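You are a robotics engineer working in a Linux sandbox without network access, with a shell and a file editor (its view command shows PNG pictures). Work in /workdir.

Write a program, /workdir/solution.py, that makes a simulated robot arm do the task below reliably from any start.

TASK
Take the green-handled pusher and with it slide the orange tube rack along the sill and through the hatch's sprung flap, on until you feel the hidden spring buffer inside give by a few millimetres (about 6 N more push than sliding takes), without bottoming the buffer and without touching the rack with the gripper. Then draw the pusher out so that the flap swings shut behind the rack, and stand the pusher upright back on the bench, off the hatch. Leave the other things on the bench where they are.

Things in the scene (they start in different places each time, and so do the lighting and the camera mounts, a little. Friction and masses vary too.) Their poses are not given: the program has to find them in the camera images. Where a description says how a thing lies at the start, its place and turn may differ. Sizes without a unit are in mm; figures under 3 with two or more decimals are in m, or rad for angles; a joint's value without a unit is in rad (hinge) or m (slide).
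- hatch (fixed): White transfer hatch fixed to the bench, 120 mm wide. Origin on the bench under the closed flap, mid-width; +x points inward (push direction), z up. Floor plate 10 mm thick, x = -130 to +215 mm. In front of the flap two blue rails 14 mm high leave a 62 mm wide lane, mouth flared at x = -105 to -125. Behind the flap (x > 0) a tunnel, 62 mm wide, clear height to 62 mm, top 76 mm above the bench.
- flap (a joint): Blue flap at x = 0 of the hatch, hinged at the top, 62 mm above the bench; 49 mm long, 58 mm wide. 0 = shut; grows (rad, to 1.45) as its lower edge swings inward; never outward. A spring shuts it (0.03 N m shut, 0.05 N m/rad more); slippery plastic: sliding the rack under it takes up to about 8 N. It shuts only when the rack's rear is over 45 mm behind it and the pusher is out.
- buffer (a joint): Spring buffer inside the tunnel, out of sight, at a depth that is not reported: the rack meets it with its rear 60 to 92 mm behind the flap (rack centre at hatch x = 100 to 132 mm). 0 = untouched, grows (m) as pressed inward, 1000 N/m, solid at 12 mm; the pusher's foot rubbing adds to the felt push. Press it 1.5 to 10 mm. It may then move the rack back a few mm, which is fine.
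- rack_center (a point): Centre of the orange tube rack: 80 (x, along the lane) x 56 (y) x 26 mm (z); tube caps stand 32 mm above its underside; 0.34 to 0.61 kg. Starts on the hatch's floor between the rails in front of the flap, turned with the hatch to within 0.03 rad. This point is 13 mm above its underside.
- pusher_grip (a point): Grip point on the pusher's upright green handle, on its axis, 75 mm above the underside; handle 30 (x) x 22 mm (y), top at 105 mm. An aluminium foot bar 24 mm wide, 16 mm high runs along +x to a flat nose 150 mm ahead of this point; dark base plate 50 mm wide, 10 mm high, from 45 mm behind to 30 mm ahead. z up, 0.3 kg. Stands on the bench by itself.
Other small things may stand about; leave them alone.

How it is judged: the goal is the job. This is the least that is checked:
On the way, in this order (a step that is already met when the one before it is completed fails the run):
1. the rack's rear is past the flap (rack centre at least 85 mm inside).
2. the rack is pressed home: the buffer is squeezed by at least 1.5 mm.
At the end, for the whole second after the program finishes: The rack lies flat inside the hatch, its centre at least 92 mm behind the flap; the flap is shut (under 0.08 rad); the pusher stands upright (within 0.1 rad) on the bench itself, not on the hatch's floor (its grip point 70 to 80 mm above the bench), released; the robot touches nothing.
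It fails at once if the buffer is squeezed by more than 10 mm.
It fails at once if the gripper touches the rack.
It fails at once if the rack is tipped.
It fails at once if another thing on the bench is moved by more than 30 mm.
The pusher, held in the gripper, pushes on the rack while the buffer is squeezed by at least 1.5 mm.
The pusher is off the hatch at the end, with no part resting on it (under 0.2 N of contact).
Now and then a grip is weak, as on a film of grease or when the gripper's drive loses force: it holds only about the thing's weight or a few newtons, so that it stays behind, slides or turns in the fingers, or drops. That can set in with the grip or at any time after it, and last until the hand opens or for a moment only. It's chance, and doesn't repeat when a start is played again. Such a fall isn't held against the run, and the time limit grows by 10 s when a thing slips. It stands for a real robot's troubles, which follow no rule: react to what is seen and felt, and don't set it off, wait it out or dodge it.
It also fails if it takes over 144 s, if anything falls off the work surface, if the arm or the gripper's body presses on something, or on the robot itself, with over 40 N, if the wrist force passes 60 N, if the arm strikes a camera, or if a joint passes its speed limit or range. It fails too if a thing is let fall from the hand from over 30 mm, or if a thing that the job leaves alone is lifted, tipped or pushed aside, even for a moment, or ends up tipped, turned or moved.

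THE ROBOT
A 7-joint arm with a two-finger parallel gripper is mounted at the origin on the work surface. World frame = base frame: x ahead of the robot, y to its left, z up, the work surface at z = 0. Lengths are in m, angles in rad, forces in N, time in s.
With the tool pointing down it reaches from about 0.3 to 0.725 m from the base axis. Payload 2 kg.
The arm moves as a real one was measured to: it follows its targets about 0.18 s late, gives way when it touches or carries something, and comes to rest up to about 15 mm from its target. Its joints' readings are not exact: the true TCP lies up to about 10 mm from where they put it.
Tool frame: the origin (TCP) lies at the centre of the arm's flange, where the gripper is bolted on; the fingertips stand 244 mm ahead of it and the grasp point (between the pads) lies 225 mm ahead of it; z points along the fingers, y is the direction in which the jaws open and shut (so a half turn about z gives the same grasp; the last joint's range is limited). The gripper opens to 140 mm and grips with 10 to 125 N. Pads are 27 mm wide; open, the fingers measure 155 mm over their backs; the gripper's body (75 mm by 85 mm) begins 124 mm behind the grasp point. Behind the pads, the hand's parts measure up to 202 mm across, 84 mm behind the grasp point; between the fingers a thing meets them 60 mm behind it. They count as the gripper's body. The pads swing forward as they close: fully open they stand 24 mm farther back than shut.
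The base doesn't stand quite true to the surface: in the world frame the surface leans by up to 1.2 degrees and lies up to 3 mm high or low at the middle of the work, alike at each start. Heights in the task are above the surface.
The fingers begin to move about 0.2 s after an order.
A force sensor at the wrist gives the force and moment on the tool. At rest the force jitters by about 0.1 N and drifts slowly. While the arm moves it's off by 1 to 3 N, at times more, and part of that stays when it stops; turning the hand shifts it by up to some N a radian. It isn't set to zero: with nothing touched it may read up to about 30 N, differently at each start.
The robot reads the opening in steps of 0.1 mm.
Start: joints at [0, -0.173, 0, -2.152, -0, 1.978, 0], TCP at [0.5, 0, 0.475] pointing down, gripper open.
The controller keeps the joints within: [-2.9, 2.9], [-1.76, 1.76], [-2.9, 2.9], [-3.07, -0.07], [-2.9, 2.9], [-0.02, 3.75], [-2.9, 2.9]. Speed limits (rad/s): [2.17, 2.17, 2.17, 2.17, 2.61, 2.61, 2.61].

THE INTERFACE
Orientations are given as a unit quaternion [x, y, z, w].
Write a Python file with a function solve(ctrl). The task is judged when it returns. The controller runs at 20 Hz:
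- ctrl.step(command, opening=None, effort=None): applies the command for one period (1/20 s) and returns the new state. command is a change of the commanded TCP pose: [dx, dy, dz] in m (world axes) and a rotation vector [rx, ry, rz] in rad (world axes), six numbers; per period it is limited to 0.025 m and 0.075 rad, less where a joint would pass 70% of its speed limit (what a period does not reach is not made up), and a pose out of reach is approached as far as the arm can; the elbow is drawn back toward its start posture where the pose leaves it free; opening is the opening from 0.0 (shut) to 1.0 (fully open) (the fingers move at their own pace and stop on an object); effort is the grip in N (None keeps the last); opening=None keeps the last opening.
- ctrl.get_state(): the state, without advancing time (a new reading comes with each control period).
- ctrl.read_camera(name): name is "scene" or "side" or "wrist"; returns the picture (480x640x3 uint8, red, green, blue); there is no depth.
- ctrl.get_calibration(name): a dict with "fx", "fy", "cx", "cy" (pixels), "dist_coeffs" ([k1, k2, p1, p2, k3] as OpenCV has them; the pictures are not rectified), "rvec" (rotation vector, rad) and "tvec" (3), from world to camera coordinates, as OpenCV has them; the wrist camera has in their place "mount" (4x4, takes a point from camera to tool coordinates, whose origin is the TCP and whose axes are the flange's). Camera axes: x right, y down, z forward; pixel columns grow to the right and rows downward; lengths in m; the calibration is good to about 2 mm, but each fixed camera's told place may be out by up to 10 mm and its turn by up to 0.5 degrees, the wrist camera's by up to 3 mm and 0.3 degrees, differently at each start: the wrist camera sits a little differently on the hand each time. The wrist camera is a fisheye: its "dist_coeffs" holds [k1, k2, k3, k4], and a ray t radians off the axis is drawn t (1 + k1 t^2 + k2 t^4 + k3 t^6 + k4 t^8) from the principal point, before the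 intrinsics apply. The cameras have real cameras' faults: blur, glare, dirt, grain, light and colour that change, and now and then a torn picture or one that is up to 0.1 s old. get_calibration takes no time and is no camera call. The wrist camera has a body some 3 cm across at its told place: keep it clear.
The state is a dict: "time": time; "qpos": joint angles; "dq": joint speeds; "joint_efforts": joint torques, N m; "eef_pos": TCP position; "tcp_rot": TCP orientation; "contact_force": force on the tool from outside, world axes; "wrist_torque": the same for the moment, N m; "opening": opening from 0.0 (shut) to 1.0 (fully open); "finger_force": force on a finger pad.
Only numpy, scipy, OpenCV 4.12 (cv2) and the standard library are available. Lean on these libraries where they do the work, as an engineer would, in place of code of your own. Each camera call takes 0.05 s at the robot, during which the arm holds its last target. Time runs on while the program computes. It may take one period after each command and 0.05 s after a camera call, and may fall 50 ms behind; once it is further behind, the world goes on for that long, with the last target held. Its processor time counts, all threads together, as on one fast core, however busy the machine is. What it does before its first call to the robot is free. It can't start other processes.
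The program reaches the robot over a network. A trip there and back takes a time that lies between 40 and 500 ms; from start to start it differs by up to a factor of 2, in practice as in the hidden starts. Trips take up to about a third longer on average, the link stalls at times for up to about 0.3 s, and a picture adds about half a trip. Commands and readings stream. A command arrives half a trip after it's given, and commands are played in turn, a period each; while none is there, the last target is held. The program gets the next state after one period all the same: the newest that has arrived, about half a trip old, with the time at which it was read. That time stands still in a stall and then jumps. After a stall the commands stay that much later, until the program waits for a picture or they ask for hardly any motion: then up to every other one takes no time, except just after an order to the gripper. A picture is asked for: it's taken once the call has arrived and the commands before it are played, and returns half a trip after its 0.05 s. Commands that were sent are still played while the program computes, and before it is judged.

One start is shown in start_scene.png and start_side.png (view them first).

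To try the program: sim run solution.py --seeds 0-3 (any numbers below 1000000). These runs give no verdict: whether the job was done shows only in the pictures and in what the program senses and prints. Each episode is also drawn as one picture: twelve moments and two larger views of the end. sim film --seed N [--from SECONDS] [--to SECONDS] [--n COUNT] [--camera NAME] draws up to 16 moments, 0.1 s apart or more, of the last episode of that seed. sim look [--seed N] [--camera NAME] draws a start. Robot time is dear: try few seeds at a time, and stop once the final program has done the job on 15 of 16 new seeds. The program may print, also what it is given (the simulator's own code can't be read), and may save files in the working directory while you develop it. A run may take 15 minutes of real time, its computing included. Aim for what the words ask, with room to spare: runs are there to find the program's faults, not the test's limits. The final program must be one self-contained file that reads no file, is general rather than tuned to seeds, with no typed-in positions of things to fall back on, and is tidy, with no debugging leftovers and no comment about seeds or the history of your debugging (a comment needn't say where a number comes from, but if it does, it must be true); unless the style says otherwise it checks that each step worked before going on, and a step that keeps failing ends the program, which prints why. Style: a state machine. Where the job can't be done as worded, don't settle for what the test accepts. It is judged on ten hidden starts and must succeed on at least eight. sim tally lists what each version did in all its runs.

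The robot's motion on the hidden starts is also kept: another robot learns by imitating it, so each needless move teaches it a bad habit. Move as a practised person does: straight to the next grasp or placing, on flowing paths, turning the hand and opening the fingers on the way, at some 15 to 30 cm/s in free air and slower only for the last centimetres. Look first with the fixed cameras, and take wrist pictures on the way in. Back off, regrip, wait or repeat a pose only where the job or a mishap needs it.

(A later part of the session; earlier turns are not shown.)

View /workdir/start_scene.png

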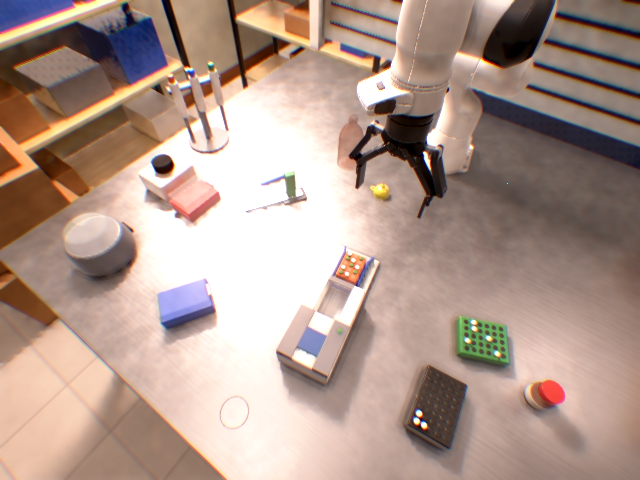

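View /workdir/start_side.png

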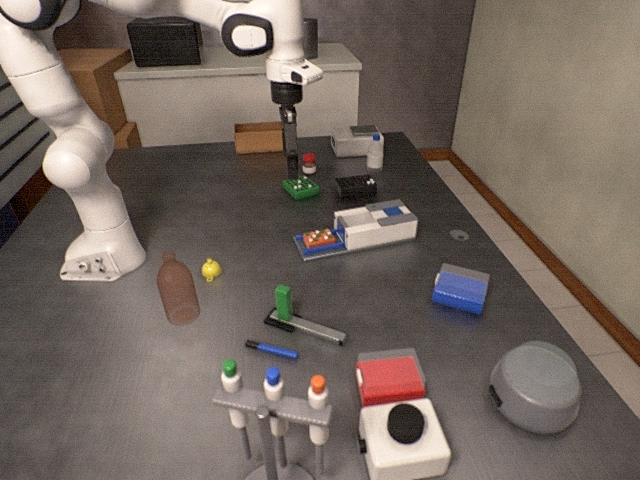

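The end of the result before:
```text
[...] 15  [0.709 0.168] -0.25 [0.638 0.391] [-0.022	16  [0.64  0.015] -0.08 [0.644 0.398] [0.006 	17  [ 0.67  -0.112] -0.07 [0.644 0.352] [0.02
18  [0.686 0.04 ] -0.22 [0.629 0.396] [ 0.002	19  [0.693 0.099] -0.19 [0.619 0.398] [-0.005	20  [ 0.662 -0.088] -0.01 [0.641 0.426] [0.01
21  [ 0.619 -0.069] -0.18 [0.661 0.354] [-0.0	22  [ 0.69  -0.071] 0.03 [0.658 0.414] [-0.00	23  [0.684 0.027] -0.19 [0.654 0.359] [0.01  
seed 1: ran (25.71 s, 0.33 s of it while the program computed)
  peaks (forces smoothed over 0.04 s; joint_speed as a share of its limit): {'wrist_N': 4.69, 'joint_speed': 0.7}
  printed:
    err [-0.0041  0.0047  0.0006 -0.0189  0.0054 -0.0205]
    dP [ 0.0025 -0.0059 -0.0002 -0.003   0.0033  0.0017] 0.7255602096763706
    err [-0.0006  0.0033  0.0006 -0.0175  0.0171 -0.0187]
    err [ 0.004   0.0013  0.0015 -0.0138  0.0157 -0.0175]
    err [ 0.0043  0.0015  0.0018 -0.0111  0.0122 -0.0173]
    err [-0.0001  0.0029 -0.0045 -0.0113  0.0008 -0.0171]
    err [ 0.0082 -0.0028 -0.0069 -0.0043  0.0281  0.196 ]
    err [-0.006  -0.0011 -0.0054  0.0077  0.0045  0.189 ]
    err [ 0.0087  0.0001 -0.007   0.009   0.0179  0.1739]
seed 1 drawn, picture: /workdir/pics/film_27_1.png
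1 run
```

```bash
cd /workdir; cat >> off.py <<'E'
from scipy.spatial.transform import Rotation as Rot
def tool_of(st): 
    T=np.eye(4);T[:3,:3]=Rot.from_quat(st['tcp_rot']).as_matrix();T[:3,3]=st['eef_pos'];return T
def load(s): return pickle.load(open(f'/workdir/data/s{s}.pkl','rb'))
def plot(t,panels,f='p.png',W=1700,H=220,ret=False):
    out=[];t=np.array(t)
    for name,Y in panels:
        Y=np.array(Y,float).reshape(len(t),-1);im=np.full((H,W,3),255,np.uint8);lo,hi=np.nanmin(Y),np.nanmax(Y)+1e-9
        X=lambda a:60+(a-t.min())/(t.max()-t.min())*(W-70);Z=lambda a:H-18-(a-lo)/(hi-lo)*(H-30)
        def ticks(a,b,n):
            st=min(m*10.**e for e in range(-9,4) for m in (1,2,5) if (b-a)/(m*10.**e)<n);return np.arange(np.ceil(a/st),b/st)*st
        for v in ticks(lo,hi,9): cv2.line(im,(60,int(Z(v))),(W,int(Z(v))),(220,)*3);cv2.putText(im,'%g'%round(v,5),(2,int(Z(v))+4),0,.4,(0,0,0))
        for v in ticks(t.min(),t.max(),W/45): cv2.line(im,(int(X(v)),0),(int(X(v)),H),(220,)*3);cv2.putText(im,'%g'%round(v,5),(int(X(v)),H-3),0,.4,(0,0,0))
        for y,c in zip(Y.T,[(0,0,255),(0,160,0),(255,0,0),(0,0,0),(200,0,200),(0,170,220),(200,200,0)]): cv2.polylines(im,[np.c_[X(t),Z(y)].astype(np.int32)],False,c,1,cv2.LINE_AA)
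        cv2.putText(im,name,(70,14),0,.5,(0,0,0));out.append(im)
    if ret: return np.vstack(out)
    cv2.imwrite(f,np.vstack(out))
E
cat > a1.py <<'E'
from vis import *; import off
log,pics,_=off.load(1)
S=[l[2] for l in log];T=[off.tool_of(s) for s in S];C=[];c=T[0]
for l in log: c=moved(c,l[0]);C.append(c)
t=np.arange(len(S))*.05
print([(p[0],p[1],p[4]['time']) for p in pics]); print(np.round(np.diff([s['time'] for s in S]),2)[:150])
E=np.array([difference(T[i],C[max(0,i-11)]) for i in range(len(T))])
off.plot(t,[('pos',np.c_[[a[:3,3]-T[0][:3,3] for a in T],[a[:3,3]-T[0][:3,3] for a in C]]),('e',E[:,:3].clip(-.02,.02)*1e3),('er',E[:,3:].clip(-.04,.04)),('F',[s['contact_force']-S[0]['contact_force'] for s in S]),('M',[s['wrist_torque']-S[0]['wrist_torque'] for s in S]),('op',[(s['opening']*140,s['finger_force']) for s in S])])
off.sheet([cv2.resize(p[2][...,::-1],None,fx=1.4,fy=1.4) for p in pics[2:]],2)
E
python3 a1.py; cp data/s1.pkl data/s9001.pkl
```

View /workdir/p.png

View /workdir/t.png

```text
[('scene', 0, 0.475), ('side', 0, 1.15), ('wrist', 60, 5.325), ('wrist', 166, 11.3833), ('wrist', 257, 16.6833), ('wrist', 352, 22.2083)]
[0.05 0.1  0.05 0.05 0.04 0.03 0.05 0.08 0.05 0.04 0.05 0.06 0.05 0.02
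 0.05 0.06 0.05 0.02 0.04 0.05 0.1  0.04 0.05 0.03 0.05 0.05 0.04 0.05
 0.08 0.06 0.05 0.05 0.05 0.04 0.01 0.05 0.04 0.02 0.05 0.12 0.05 0.05
 0.06 0.05 0.03 0.05 0.07 0.05 0.05 0.05 0.05 0.05 0.05 0.05 0.04 0.05
 0.06 0.05 0.03 0.83 0.05 0.05 0.06 0.06 0.05 0.06 0.05 0.04 0.04 0.05
 0.06 0.05 0.05 0.05 0.03 0.05 0.06 0.05 0.06 0.05 0.03 0.05 0.08 0.05
 0.03 0.05 0.07 0.05 0.04 0.05 0.03 0.05 0.05 0.07 0.03 0.02 0.05 0.07
 0.05 0.05 0.05 0.05 0.05 0.04 0.05 0.07 0.05 0.04 0.05 0.07 0.05 0.04
 0.05 0.05 0.05 0.05 0.05 0.03 0.05 0.05 0.05 0.05 0.03 0.05 0.09 0.05
 0.05 0.05 0.05 0.04 0.   0.03 0.05 0.12 0.03 0.05 0.07 0.05 0.02 0.05
 0.06 0.05 0.07 0.05 0.02 0.04 0.05 0.08 0.03 0.05]
```

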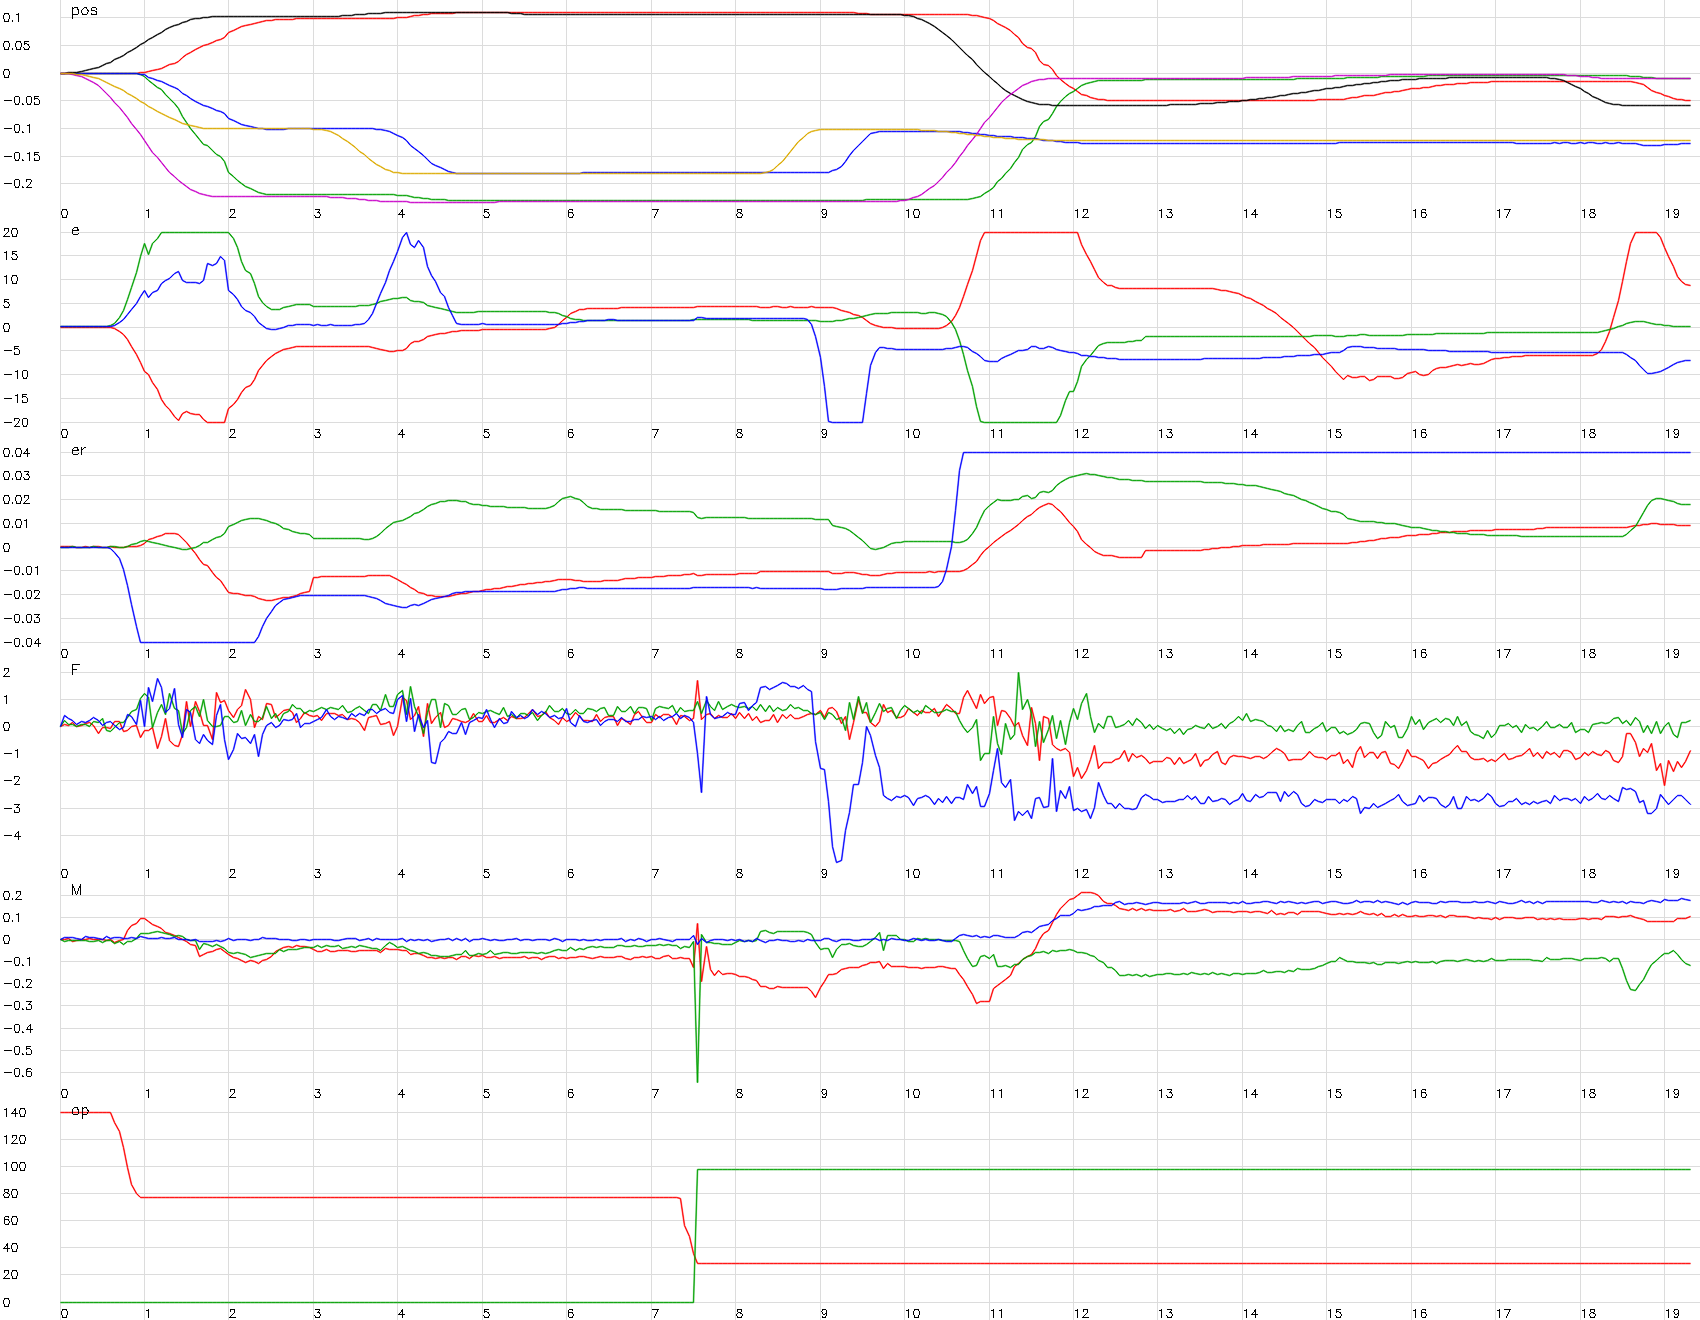

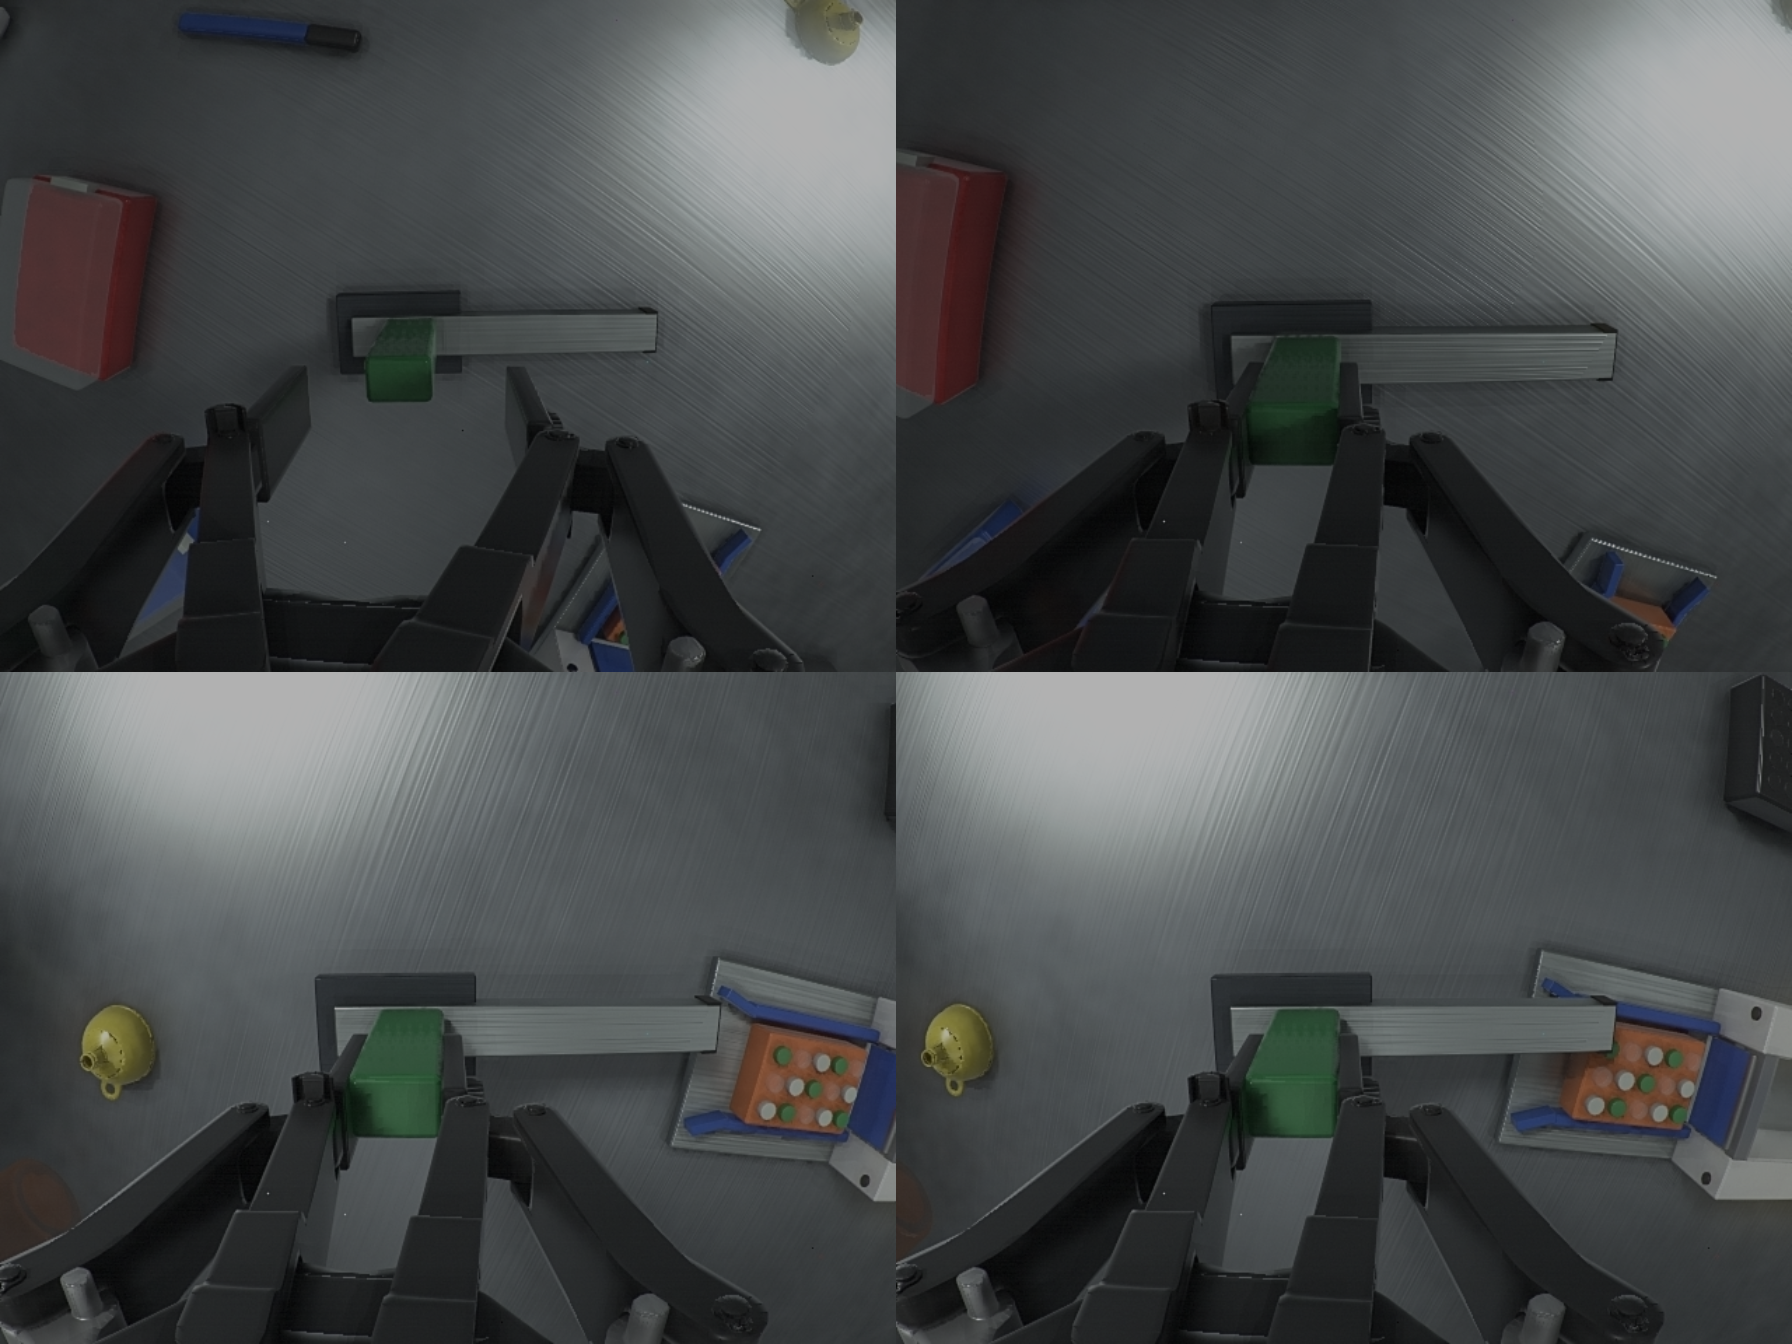

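```bash
cd /workdir; cat > a2.py <<'E'
from vis import *; import off
np.set_printoptions(precision=4,suppress=True,linewidth=160)
log,pics,_=off.load(9001)
V=[View(p[2],p[3],off.tool_of(p[4])) for p in pics]
P=find_pusher(V[:2]);H=find_hatch(V[:2]);ims=[]
I=np.eye(4)
P2=fit(PUSHER,[V[2]],P,(.015,.015,.008,.015,.015,.05),(24,12,6,3,3));print(difference(P2,I))
ims.append(off.draw(V[2],[(PUSHER,P2)],(300,200),3))
G=level_pose((0,0,0.07+0.225),-np.pi/2)@pose(rotvec=(np.pi,0,0))
for i in (3,4,5):
    T=off.tool_of(pics[i][4]);P3=fit(PUSHER,[V[i]],T@inv(G),(.005,.005,.005,.02,.02,.02),(16,8,4,3));print('inhand',difference(G@inv(T)@P3,I),difference(P3,I),edge_score(PUSHER,[V[i]],P3))
ims.append(off.draw(V[5],[(PUSHER,P3)],(300,200),3))
print(difference(H,I))
for i in (4,5):
    H2=fit(HATCH,[V[i]],H,(.015,.015,.008,.015,.015,.05),(24,16,12,6,3,3));print(difference(H2,I),edge_score(HATCH,[V[i]],H2))
    ims.append(off.draw(V[i],[(HATCH,H2)],(300,200),3,ctr=(520,285)))
off.sheet(ims,2)
DH=[(0,.333,0),(0,0,-1),(0,.316,1),(.0825,0,1),(-.0825,.384,-1),(0,0,1),(.088,.107,1)]
def fk(q):
    T=I;F=[]
    for (a,d,al),x in zip(DH,q):
        T=T@pose((a,0,0),(al*np.pi/2,0,0))@level_pose((0,0,d),x);F.append(T)
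    return T,np.array([np.r_[np.cross(f[:3,2],T[:3,3]-f[:3,3]),f[:3,2]] for f in F]).T
S=[l[2] for l in log]
print('fk',difference(fk(S[200]['qpos'])[0],off.tool_of(S[200])))
q=S[0]['qpos'].copy();q0=q.copy();Q=[]
for l in log:
    c=l[0].copy();n=np.linalg.norm(c[3:]);c[3:]*=min(1,.075/(n+1e-9))
    tgt=moved(fk(q)[0],c)
    for k in range(3):
        T,J=fk(q);Ji=np.linalg.pinv(J);q=q+Ji@difference(tgt,T)+(0.0*(np.eye(7)-Ji@J)@(q0-q) if k==0 else 0)
    Q.append(q)
Q=np.array(Q);A=np.array([s['qpos'] for s in S]);t=np.arange(len(S))*.05
Qd=Q[np.maximum(np.arange(len(S))-14,0)]
E=np.array([difference(fk(a)[0],fk(b)[0]) for a,b in zip(A,Qd)])
off.plot(t,[('q',(A-q0).clip(-.6,.6)),('dq',np.array([s['dq'] for s in S]).clip(-.1,.1)),('e',E[:,:3].clip(-.015,.015)),('er',E[:,3:].clip(-.04,.04)),('eq',np.array([np.linalg.pinv(fk(a)[1])@e for a,e in zip(A,E)]).clip(-.03,.03))],H=270)
E
python3 a2.py
```

View /workdir/p.png

View /workdir/t.png

```text
[ 0.6049 -0.2292 -0.0002  0.0018  0.0051  2.1606]
inhand [-0.0039  0.0031 -0.0003  0.0263  0.0058  0.0108] [ 0.6108 -0.234   0.0007  0.009   0.0263  2.1723] 0.6554527737004676
inhand [-0.0047  0.0022 -0.0041  0.0108  0.0023  0.006 ] [ 0.4373 -0.0127  0.0494  0.0109  0.0317  0.3534] 0.6487903935996219
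inhand [-0.005   0.002  -0.005   0.0135  0.0054  0.006 ] [ 0.4788 -0.0009  0.0496  0.0209  0.0115  0.349 ] 0.6531831895305048
[ 0.7141  0.0323 -0.      0.      0.      0.1541]
[ 0.7324  0.0396 -0.0035 -0.0084 -0.0048  0.1912] 0.6809256804463368
[ 0.7346  0.0396 -0.0042 -0.0137 -0.0015  0.1907] 0.6535986493337557
fk [ 0.  0. -0. -0.  0.  0.]
```

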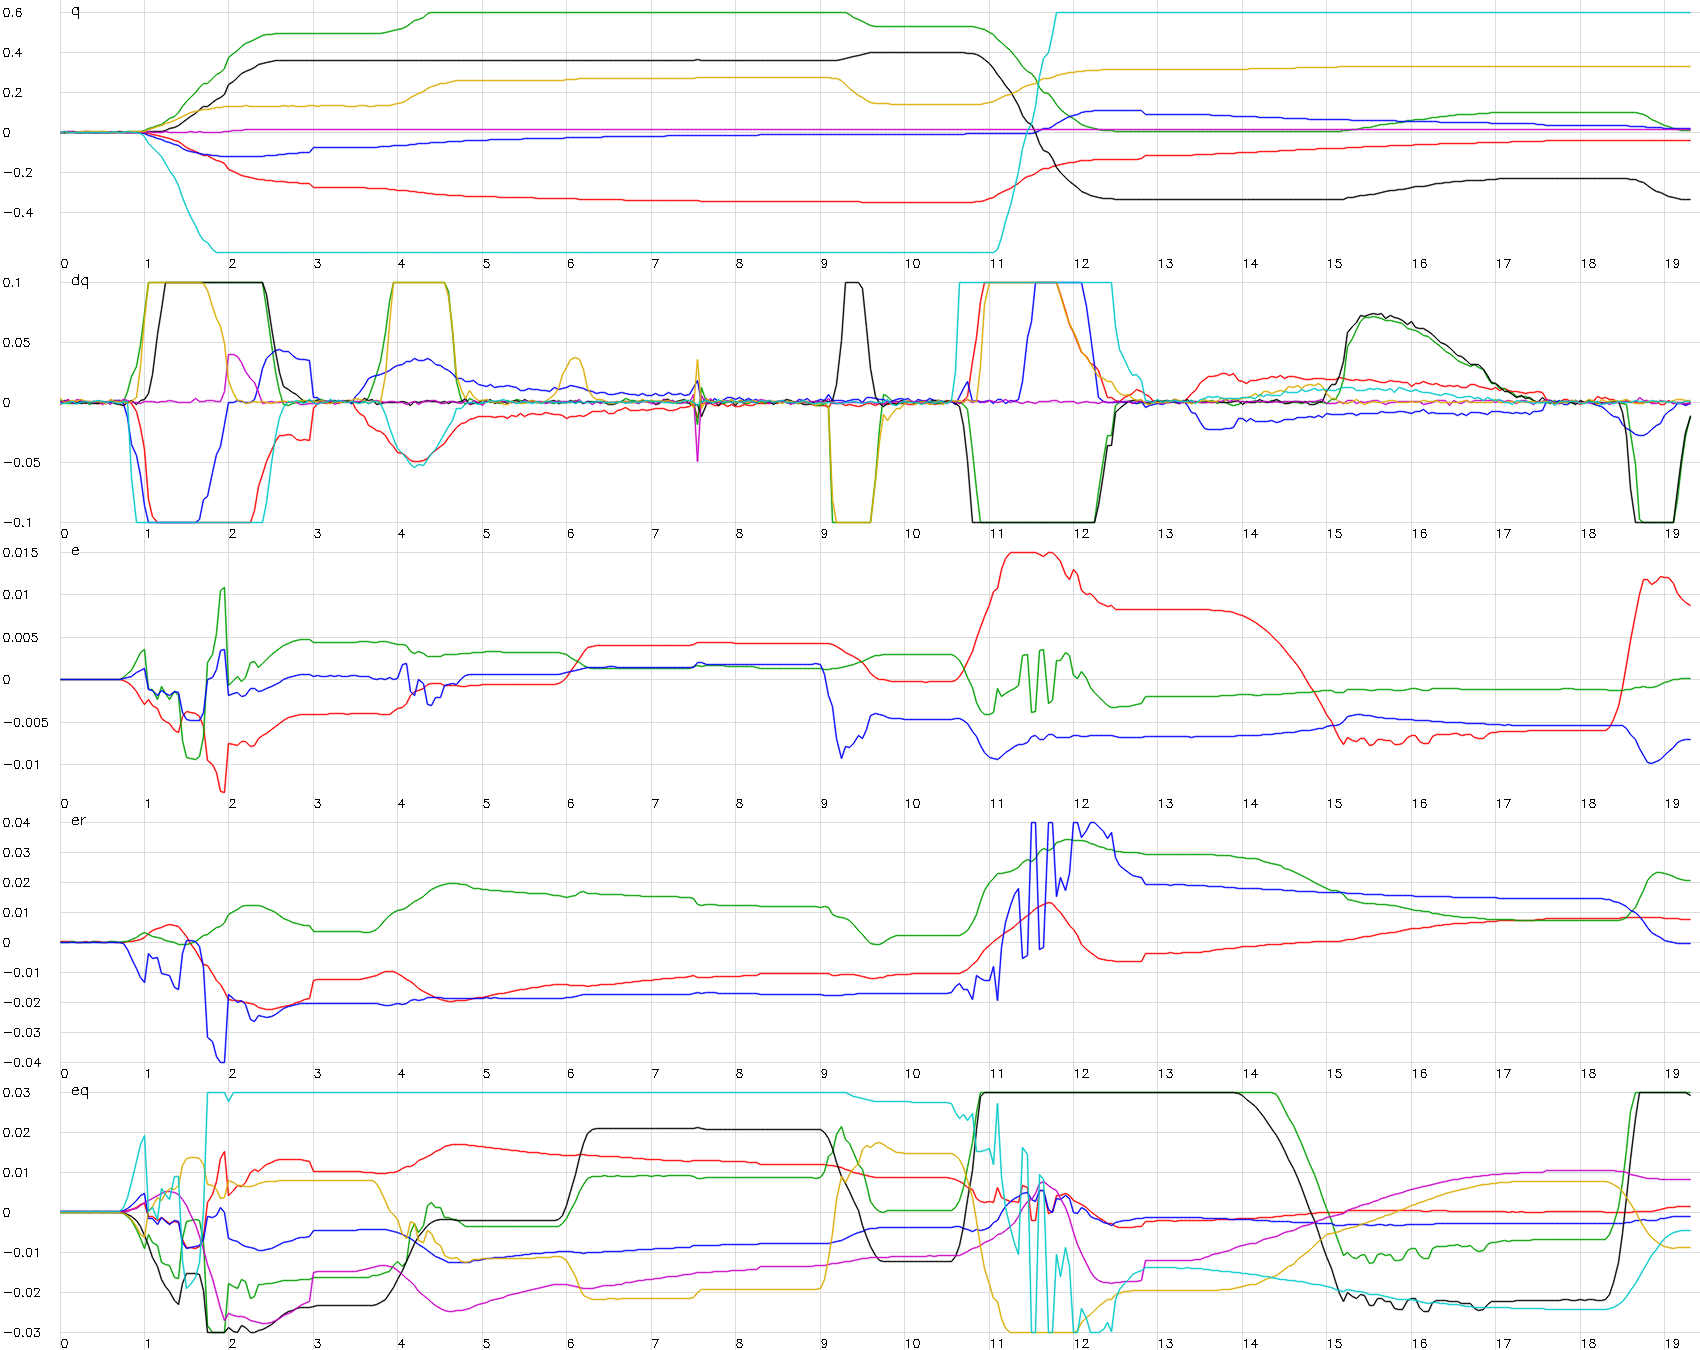

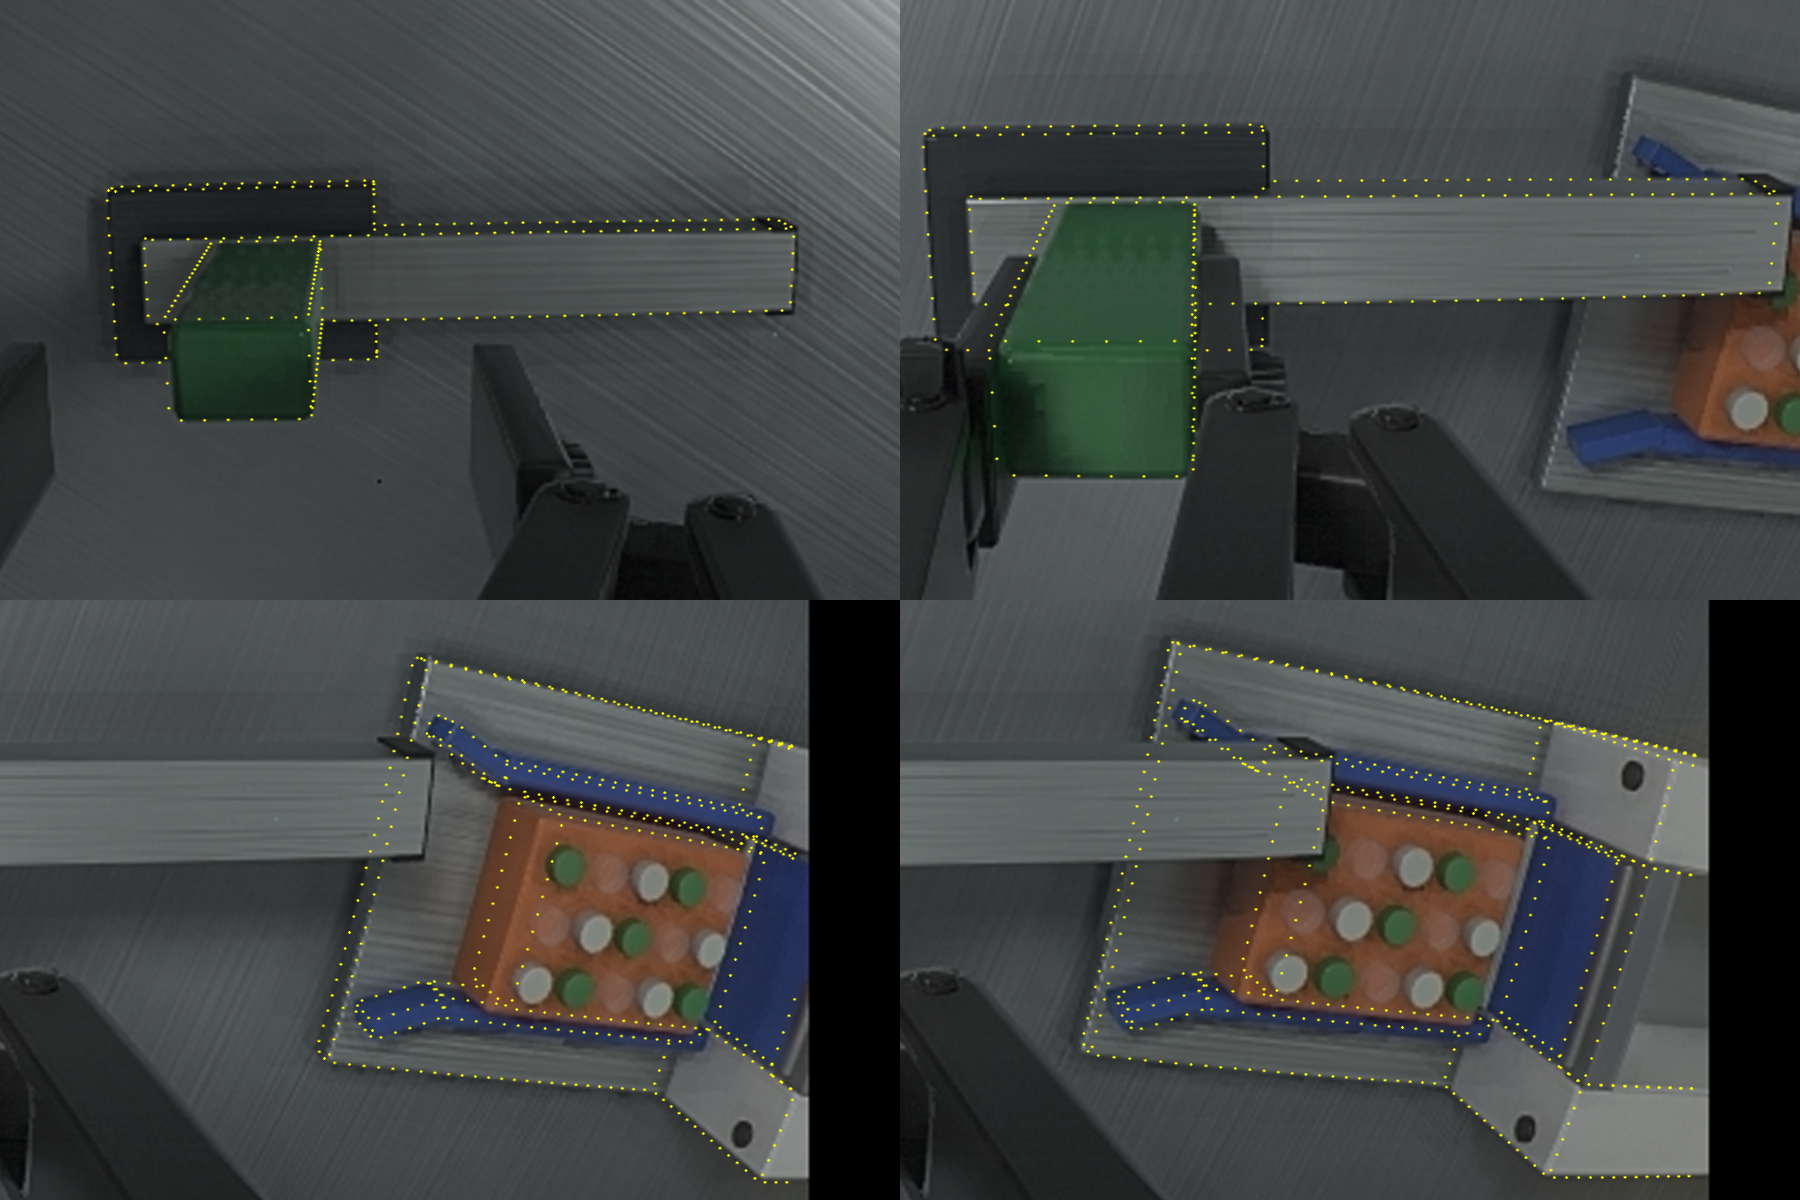

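```bash
cd /workdir; cat > ident.py <<'E'
from vis import *; import off,sys
np.set_printoptions(precision=3,suppress=True,linewidth=160)
DH=[(0,.333,0),(0,0,-1),(0,.316,1),(.0825,0,1),(-.0825,.384,-1),(0,0,1),(.088,.107,1)]
def fk(q):
    T=np.eye(4);F=[]
    for (a,d,al),x in zip(DH,q):
        c,s,ca=np.cos(x),np.sin(x),1-abs(al)
        T=T@np.array([[c,-s,0,a],[s*ca,c*ca,-al,-d*al],[s*al,c*al,ca,d*ca],[0,0,0,1]]);F.append(T)
    F=np.array(F);return T,np.c_[np.cross(F[:,:3,2],T[:3,3]-F[:,:3,3]),F[:,:3,2]].T
log,pics,_=off.load(sys.argv[1]);S=[l[2] for l in log]
q=np.array([0,-.173,0,-2.152,0,1.978,0]);q0=q.copy();Q=[]
for l in log:
    c=l[0].copy();n=np.linalg.norm(c[3:]);c[3:]*=min(1,.075/(n+1e-9))
    tgt=moved(fk(q)[0],c)
    for k in range(3):
        T,J=fk(q);Ji=np.linalg.pinv(J);q=q+Ji@difference(tgt,T)+(0.025*(np.eye(7)-Ji@J)@((q0-q)*[0,0,1,0,0,0,0])*1.7 if k==0 else 0)
    Q.append(q)
Q=np.array(Q);A=np.array([s['qpos'] for s in S]);t=np.arange(len(S))*.05
Qd=Q[np.maximum(np.arange(len(S))-14,0)]
Kq=np.diag([40,30,50,25,35,25,10.]);Kx=np.diag([750,750,750,15,15,15.])
tau=np.array([(Kq+fk(a)[1].T@Kx@fk(a)[1])@np.linalg.pinv(fk(a)[1])@difference(fk(b)[0],fk(a)[0]) for a,b in zip(A,Qd)])
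E=np.array([s['joint_efforts'] for s in S]);D=np.array([s['dq'] for s in S])
off.plot(t,[('j%d'%(j+1),np.c_[tau[:,j].clip(-4,4),(D[:,j]*30).clip(-1,1),(E[:,j]-np.median(E[:,j])).clip(-4,4)]) for j in range(7)]+[('q3',np.c_[A[:,2],Qd[:,2]])],H=180)
E
python3 ident.py 9001
cat > dims.py <<'E'
from vis import *; import off
np.set_printoptions(precision=4,suppress=True,linewidth=160)
def hb(p,rack):
    b=[box(LIGHT,(-130,215),(-60,60),(0,10)),box(LIGHT,(p['lint'],215),(-31,31),(p['lz'],76)),box(BLUE,(-1.5,1.5),(-29,29),(p['f0'],p['f1']))]
    for s in (-1,1):
        b+=[box(LIGHT,(p['front'],215),(31*s,60*s),(10,76)),box(BLUE,(-105,p['front']),(31*s,p['rw']*s),(10,24)),
        (level_pose(np.array([p['fx'],p['fy']*s,17])*MM,-p['fa']/50*s),np.array([p['fl'],(p['rw']-31)/2,7])*MM,BLUE)]
    return Shape(b+[(rack,RACK.halves[0],ORANGE)])
def pb(p,_): return Shape([box(GREEN,(-p['hx'],p['hx']),(-p['hy'],p['hy']),(16,105)),box(LIGHT,(p['r'],p['n']),(-12,12),(p['z'],16)),box(DARK,(-45,30),(-25,25),(0,10))])
T0=off.tool_of(off.base['state']);HV=[];PV=[]
for s,d in off.starts():
    V=[View(*d[n]) for n in ('scene','side')];w=View(*d['wrist'],T0);H=find_hatch(V)
    if s in (0,2,3,4,6,9,10,11,12,14,16,21): HV.append([w,H])
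    if s in (2,3,5,6,7,10,11,23): PV.append([w,fit(PUSHER,[w],find_pusher(V),(.015,.015,.008,.015,.015,.05),(24,12,6,3,3)),None])
log,pics,_=off.load(9001);V=[View(p[2],p[3],off.tool_of(p[4])) for p in pics]
HV+=[[V[i],find_hatch(V[:2])] for i in (4,5)]
hp=dict(lint=-2,lz=66,f0=13,f1=60,front=-2,rw=38,fx=-115,fy=39,fa=21,fl=11.5)
for e in HV:
    w,H=e;R=fit(RACK,[w],H@RACK_START,(.015,.015,.003,.003,.003,.05),(24,12,6,3))
    H=fit(hb(hp,RACK_START),[w],R@inv(RACK_START),(.01,.005,.004,.01,.01,.03),(10,6,4,3));e[1]=H;e.append(inv(H)@R);print(difference(H,np.eye(4)),difference(e[2],np.eye(4)))
def sc(mk,p,VV):
    r=[]
    for w,H,R in VV:
        sh=mk(p,R);h=fit(sh,[w],H,(.005,.005,.005,.01,.01,.03),(4,3));r.append(np.tanh(edge_response(w,*sh.edges(w,h)[1:],np.arange(1))/.4).mean())
    return np.mean(r)
for mk,p,VV in ((hb,hp,HV),(pb,dict(hx=15,hy=11,r=-34,n=150,z=0),PV)):
    for st in (1.,.5):
        for k in p:
            c=p[k]+st*np.arange(-3,4);v=np.array([sc(mk,{**p,k:x},VV) for x in c]);p[k]=float(c[v.argmax()]);print(k,p[k],(v-v.max())*100)
E
OMP_NUM_THREADS=1 python3 dims.py
```

View /workdir/p.png

```text
[ 0.6431 -0.0141 -0.0018 -0.0038  0.001  -0.1921] [-0.0501 -0.0024  0.0249  0.0039 -0.0005 -0.0075]
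[ 0.7051 -0.0735  0.0021 -0.0011  0.0006 -0.163 ] [-0.0585  0.0026  0.0207  0.001  -0.0005 -0.0153]
[ 0.6395  0.0373 -0.001  -0.0023 -0.0013  0.0331] [-0.0555 -0.0033  0.0242  0.0022  0.0013 -0.0047]
[ 0.7262 -0.0092 -0.0033 -0.0037 -0.0005 -0.177 ] [-0.0516 -0.0028  0.0266  0.0035  0.0009  0.0098]
[ 0.6553 -0.0548  0.0024 -0.0054 -0.0005 -0.05  ] [-0.0604  0.0005  0.0208  0.0054  0.0006  0.0192]
[ 0.6266  0.0576  0.0011  0.0005 -0.0002  0.1068] [-0.0495 -0.0027  0.0219 -0.0005  0.0002 -0.01  ]
[ 0.6936  0.068   0.0022 -0.0004  0.0006 -0.1692] [-0.057  -0.0004  0.0211  0.0005 -0.0006 -0.0065]
[ 0.6831 -0.0712 -0.0042 -0.001  -0.004  -0.1896] [-0.0511  0.0026  0.0273  0.0006  0.0041 -0.0053]
[ 0.673   0.0205  0.0049 -0.0026  0.0023 -0.1314] [-0.0606 -0.0022  0.0179  0.0028 -0.0021  0.0046]
[ 0.6198 -0.063  -0.0012 -0.0102 -0.0006  0.1412] [-0.0458  0.0004  0.0248  0.0102 -0.     -0.0219]
[ 0.6431  0.0085 -0.0008 -0.0003 -0.0001 -0.0783] [-0.0477 -0.0005  0.0241  0.0003  0.0002 -0.0323]
[ 0.6253 -0.073   0.0028 -0.0021 -0.0002 -0.1674] [-0.0537  0.001   0.0203  0.0021  0.0004 -0.0081]
[ 0.7309  0.0398 -0.0016  0.0003 -0.0022  0.1918] [-0.0577  0.0026  0.0248 -0.0002  0.0023 -0.0095]
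[ 0.7311  0.0394 -0.0032 -0.0099 -0.0007  0.1925] [-0.058   0.0022  0.0276  0.0099 -0.0003 -0.0021]
lint 0.0 [-0.0154 -0.0679 -0.1386 -0.2066 -0.0342  0.     -0.174 ]
lz 68.0 [-0.3453 -0.3215 -0.0996 -0.0707 -0.1187  0.     -0.0214]
f0 16.0 [-0.0236 -0.0382 -0.0738 -0.0273 -0.0326 -0.014   0.    ]
f1 62.0 [-0.1169 -0.0658 -0.0454 -0.037  -0.017   0.     -0.1654]
front -2.0 [-0.9974 -0.6057 -0.2308  0.     -0.0515 -0.1683 -0.3491]
rw 39.0 [-2.5822 -2.0693 -1.117  -0.1794  0.     -0.0222 -0.9129]
fx -113.0 [-0.506  -0.3418 -0.2272 -0.1817 -0.0649  0.     -0.0046]
fy 38.0 [-0.2711 -0.1574  0.     -0.0642 -0.1468 -0.3994 -0.6274]
fa 18.0 [ 0.     -0.0201 -0.0633 -0.1087 -0.1764 -0.2146 -0.2161]
fl 8.5 [ 0.     -0.0768 -0.0012 -0.0936 -0.1055 -0.2228 -0.4196]
lint 0.0 [-0.4402 -0.3521 -0.0779  0.     -0.0937 -0.2383 -0.4598]
lz 68.5 [-0.4069 -0.2833 -0.1379 -0.0393  0.     -0.0106 -0.1374]
f0 15.5 [-0.0878 -0.0169  0.     -0.0153 -0.0523 -0.0624 -0.0859]
f1 61.0 [-0.0887  0.     -0.0425 -0.0551 -0.1034 -0.2044 -0.298 ]
front -2.0 [-0.6694 -0.4559 -0.2448  0.     -0.0715 -0.0997 -0.1733]
rw 39.0 [-0.7884 -0.396  -0.3595  0.     -0.1021 -0.2354 -0.5962]
fx -111.5 [-0.2088 -0.1636 -0.1398 -0.0205 -0.0094 -0.0051  0.    ]
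fy 37.5 [-0.1977 -0.1015  0.     -0.006  -0.0713 -0.1571 -0.2917]
fa 19.0 [-0.0498 -0.0507 -0.0536 -0.039  -0.0243  0.     -0.0036]
fl 8.5 [-0.134  -0.1172 -0.0884  0.     -0.1078 -0.0878 -0.0869]
hx 14.0 [-1.8991 -0.6815  0.     -0.4817 -1.7718 -4.4058 -5.4299]
hy 10.0 [-0.7131 -0.0634  0.     -1.2215 -2.2723 -3.112  -4.4366]
r -36.0 [-0.4206  0.     -0.0809 -0.7236 -1.3664 -1.6763 -1.9585]
n 150.0 [-0.6591 -0.2953 -0.153   0.     -0.1211 -0.4389 -0.6941]
z 2.0 [-0.9693 -1.0009 -0.6798 -0.2638 -0.0342  0.     -0.0223]
hx 14.5 [-1.8722 -0.9932 -0.3419 -0.0638  0.     -0.4493 -1.171 ]
hy 10.0 [-0.2948 -0.1118 -0.0063  0.     -0.1645 -1.1261 -1.8121]
r -36.0 [-0.791  -0.3876 -0.1325  0.     -0.0172 -0.1664 -0.4378]
n 150.5 [-0.3565 -0.1835 -0.0997 -0.0075  0.     -0.0742 -0.1884]
z 1.5 [-0.1527 -0.049   0.     -0.0332 -0.0455 -0.0439 -0.0219]
```

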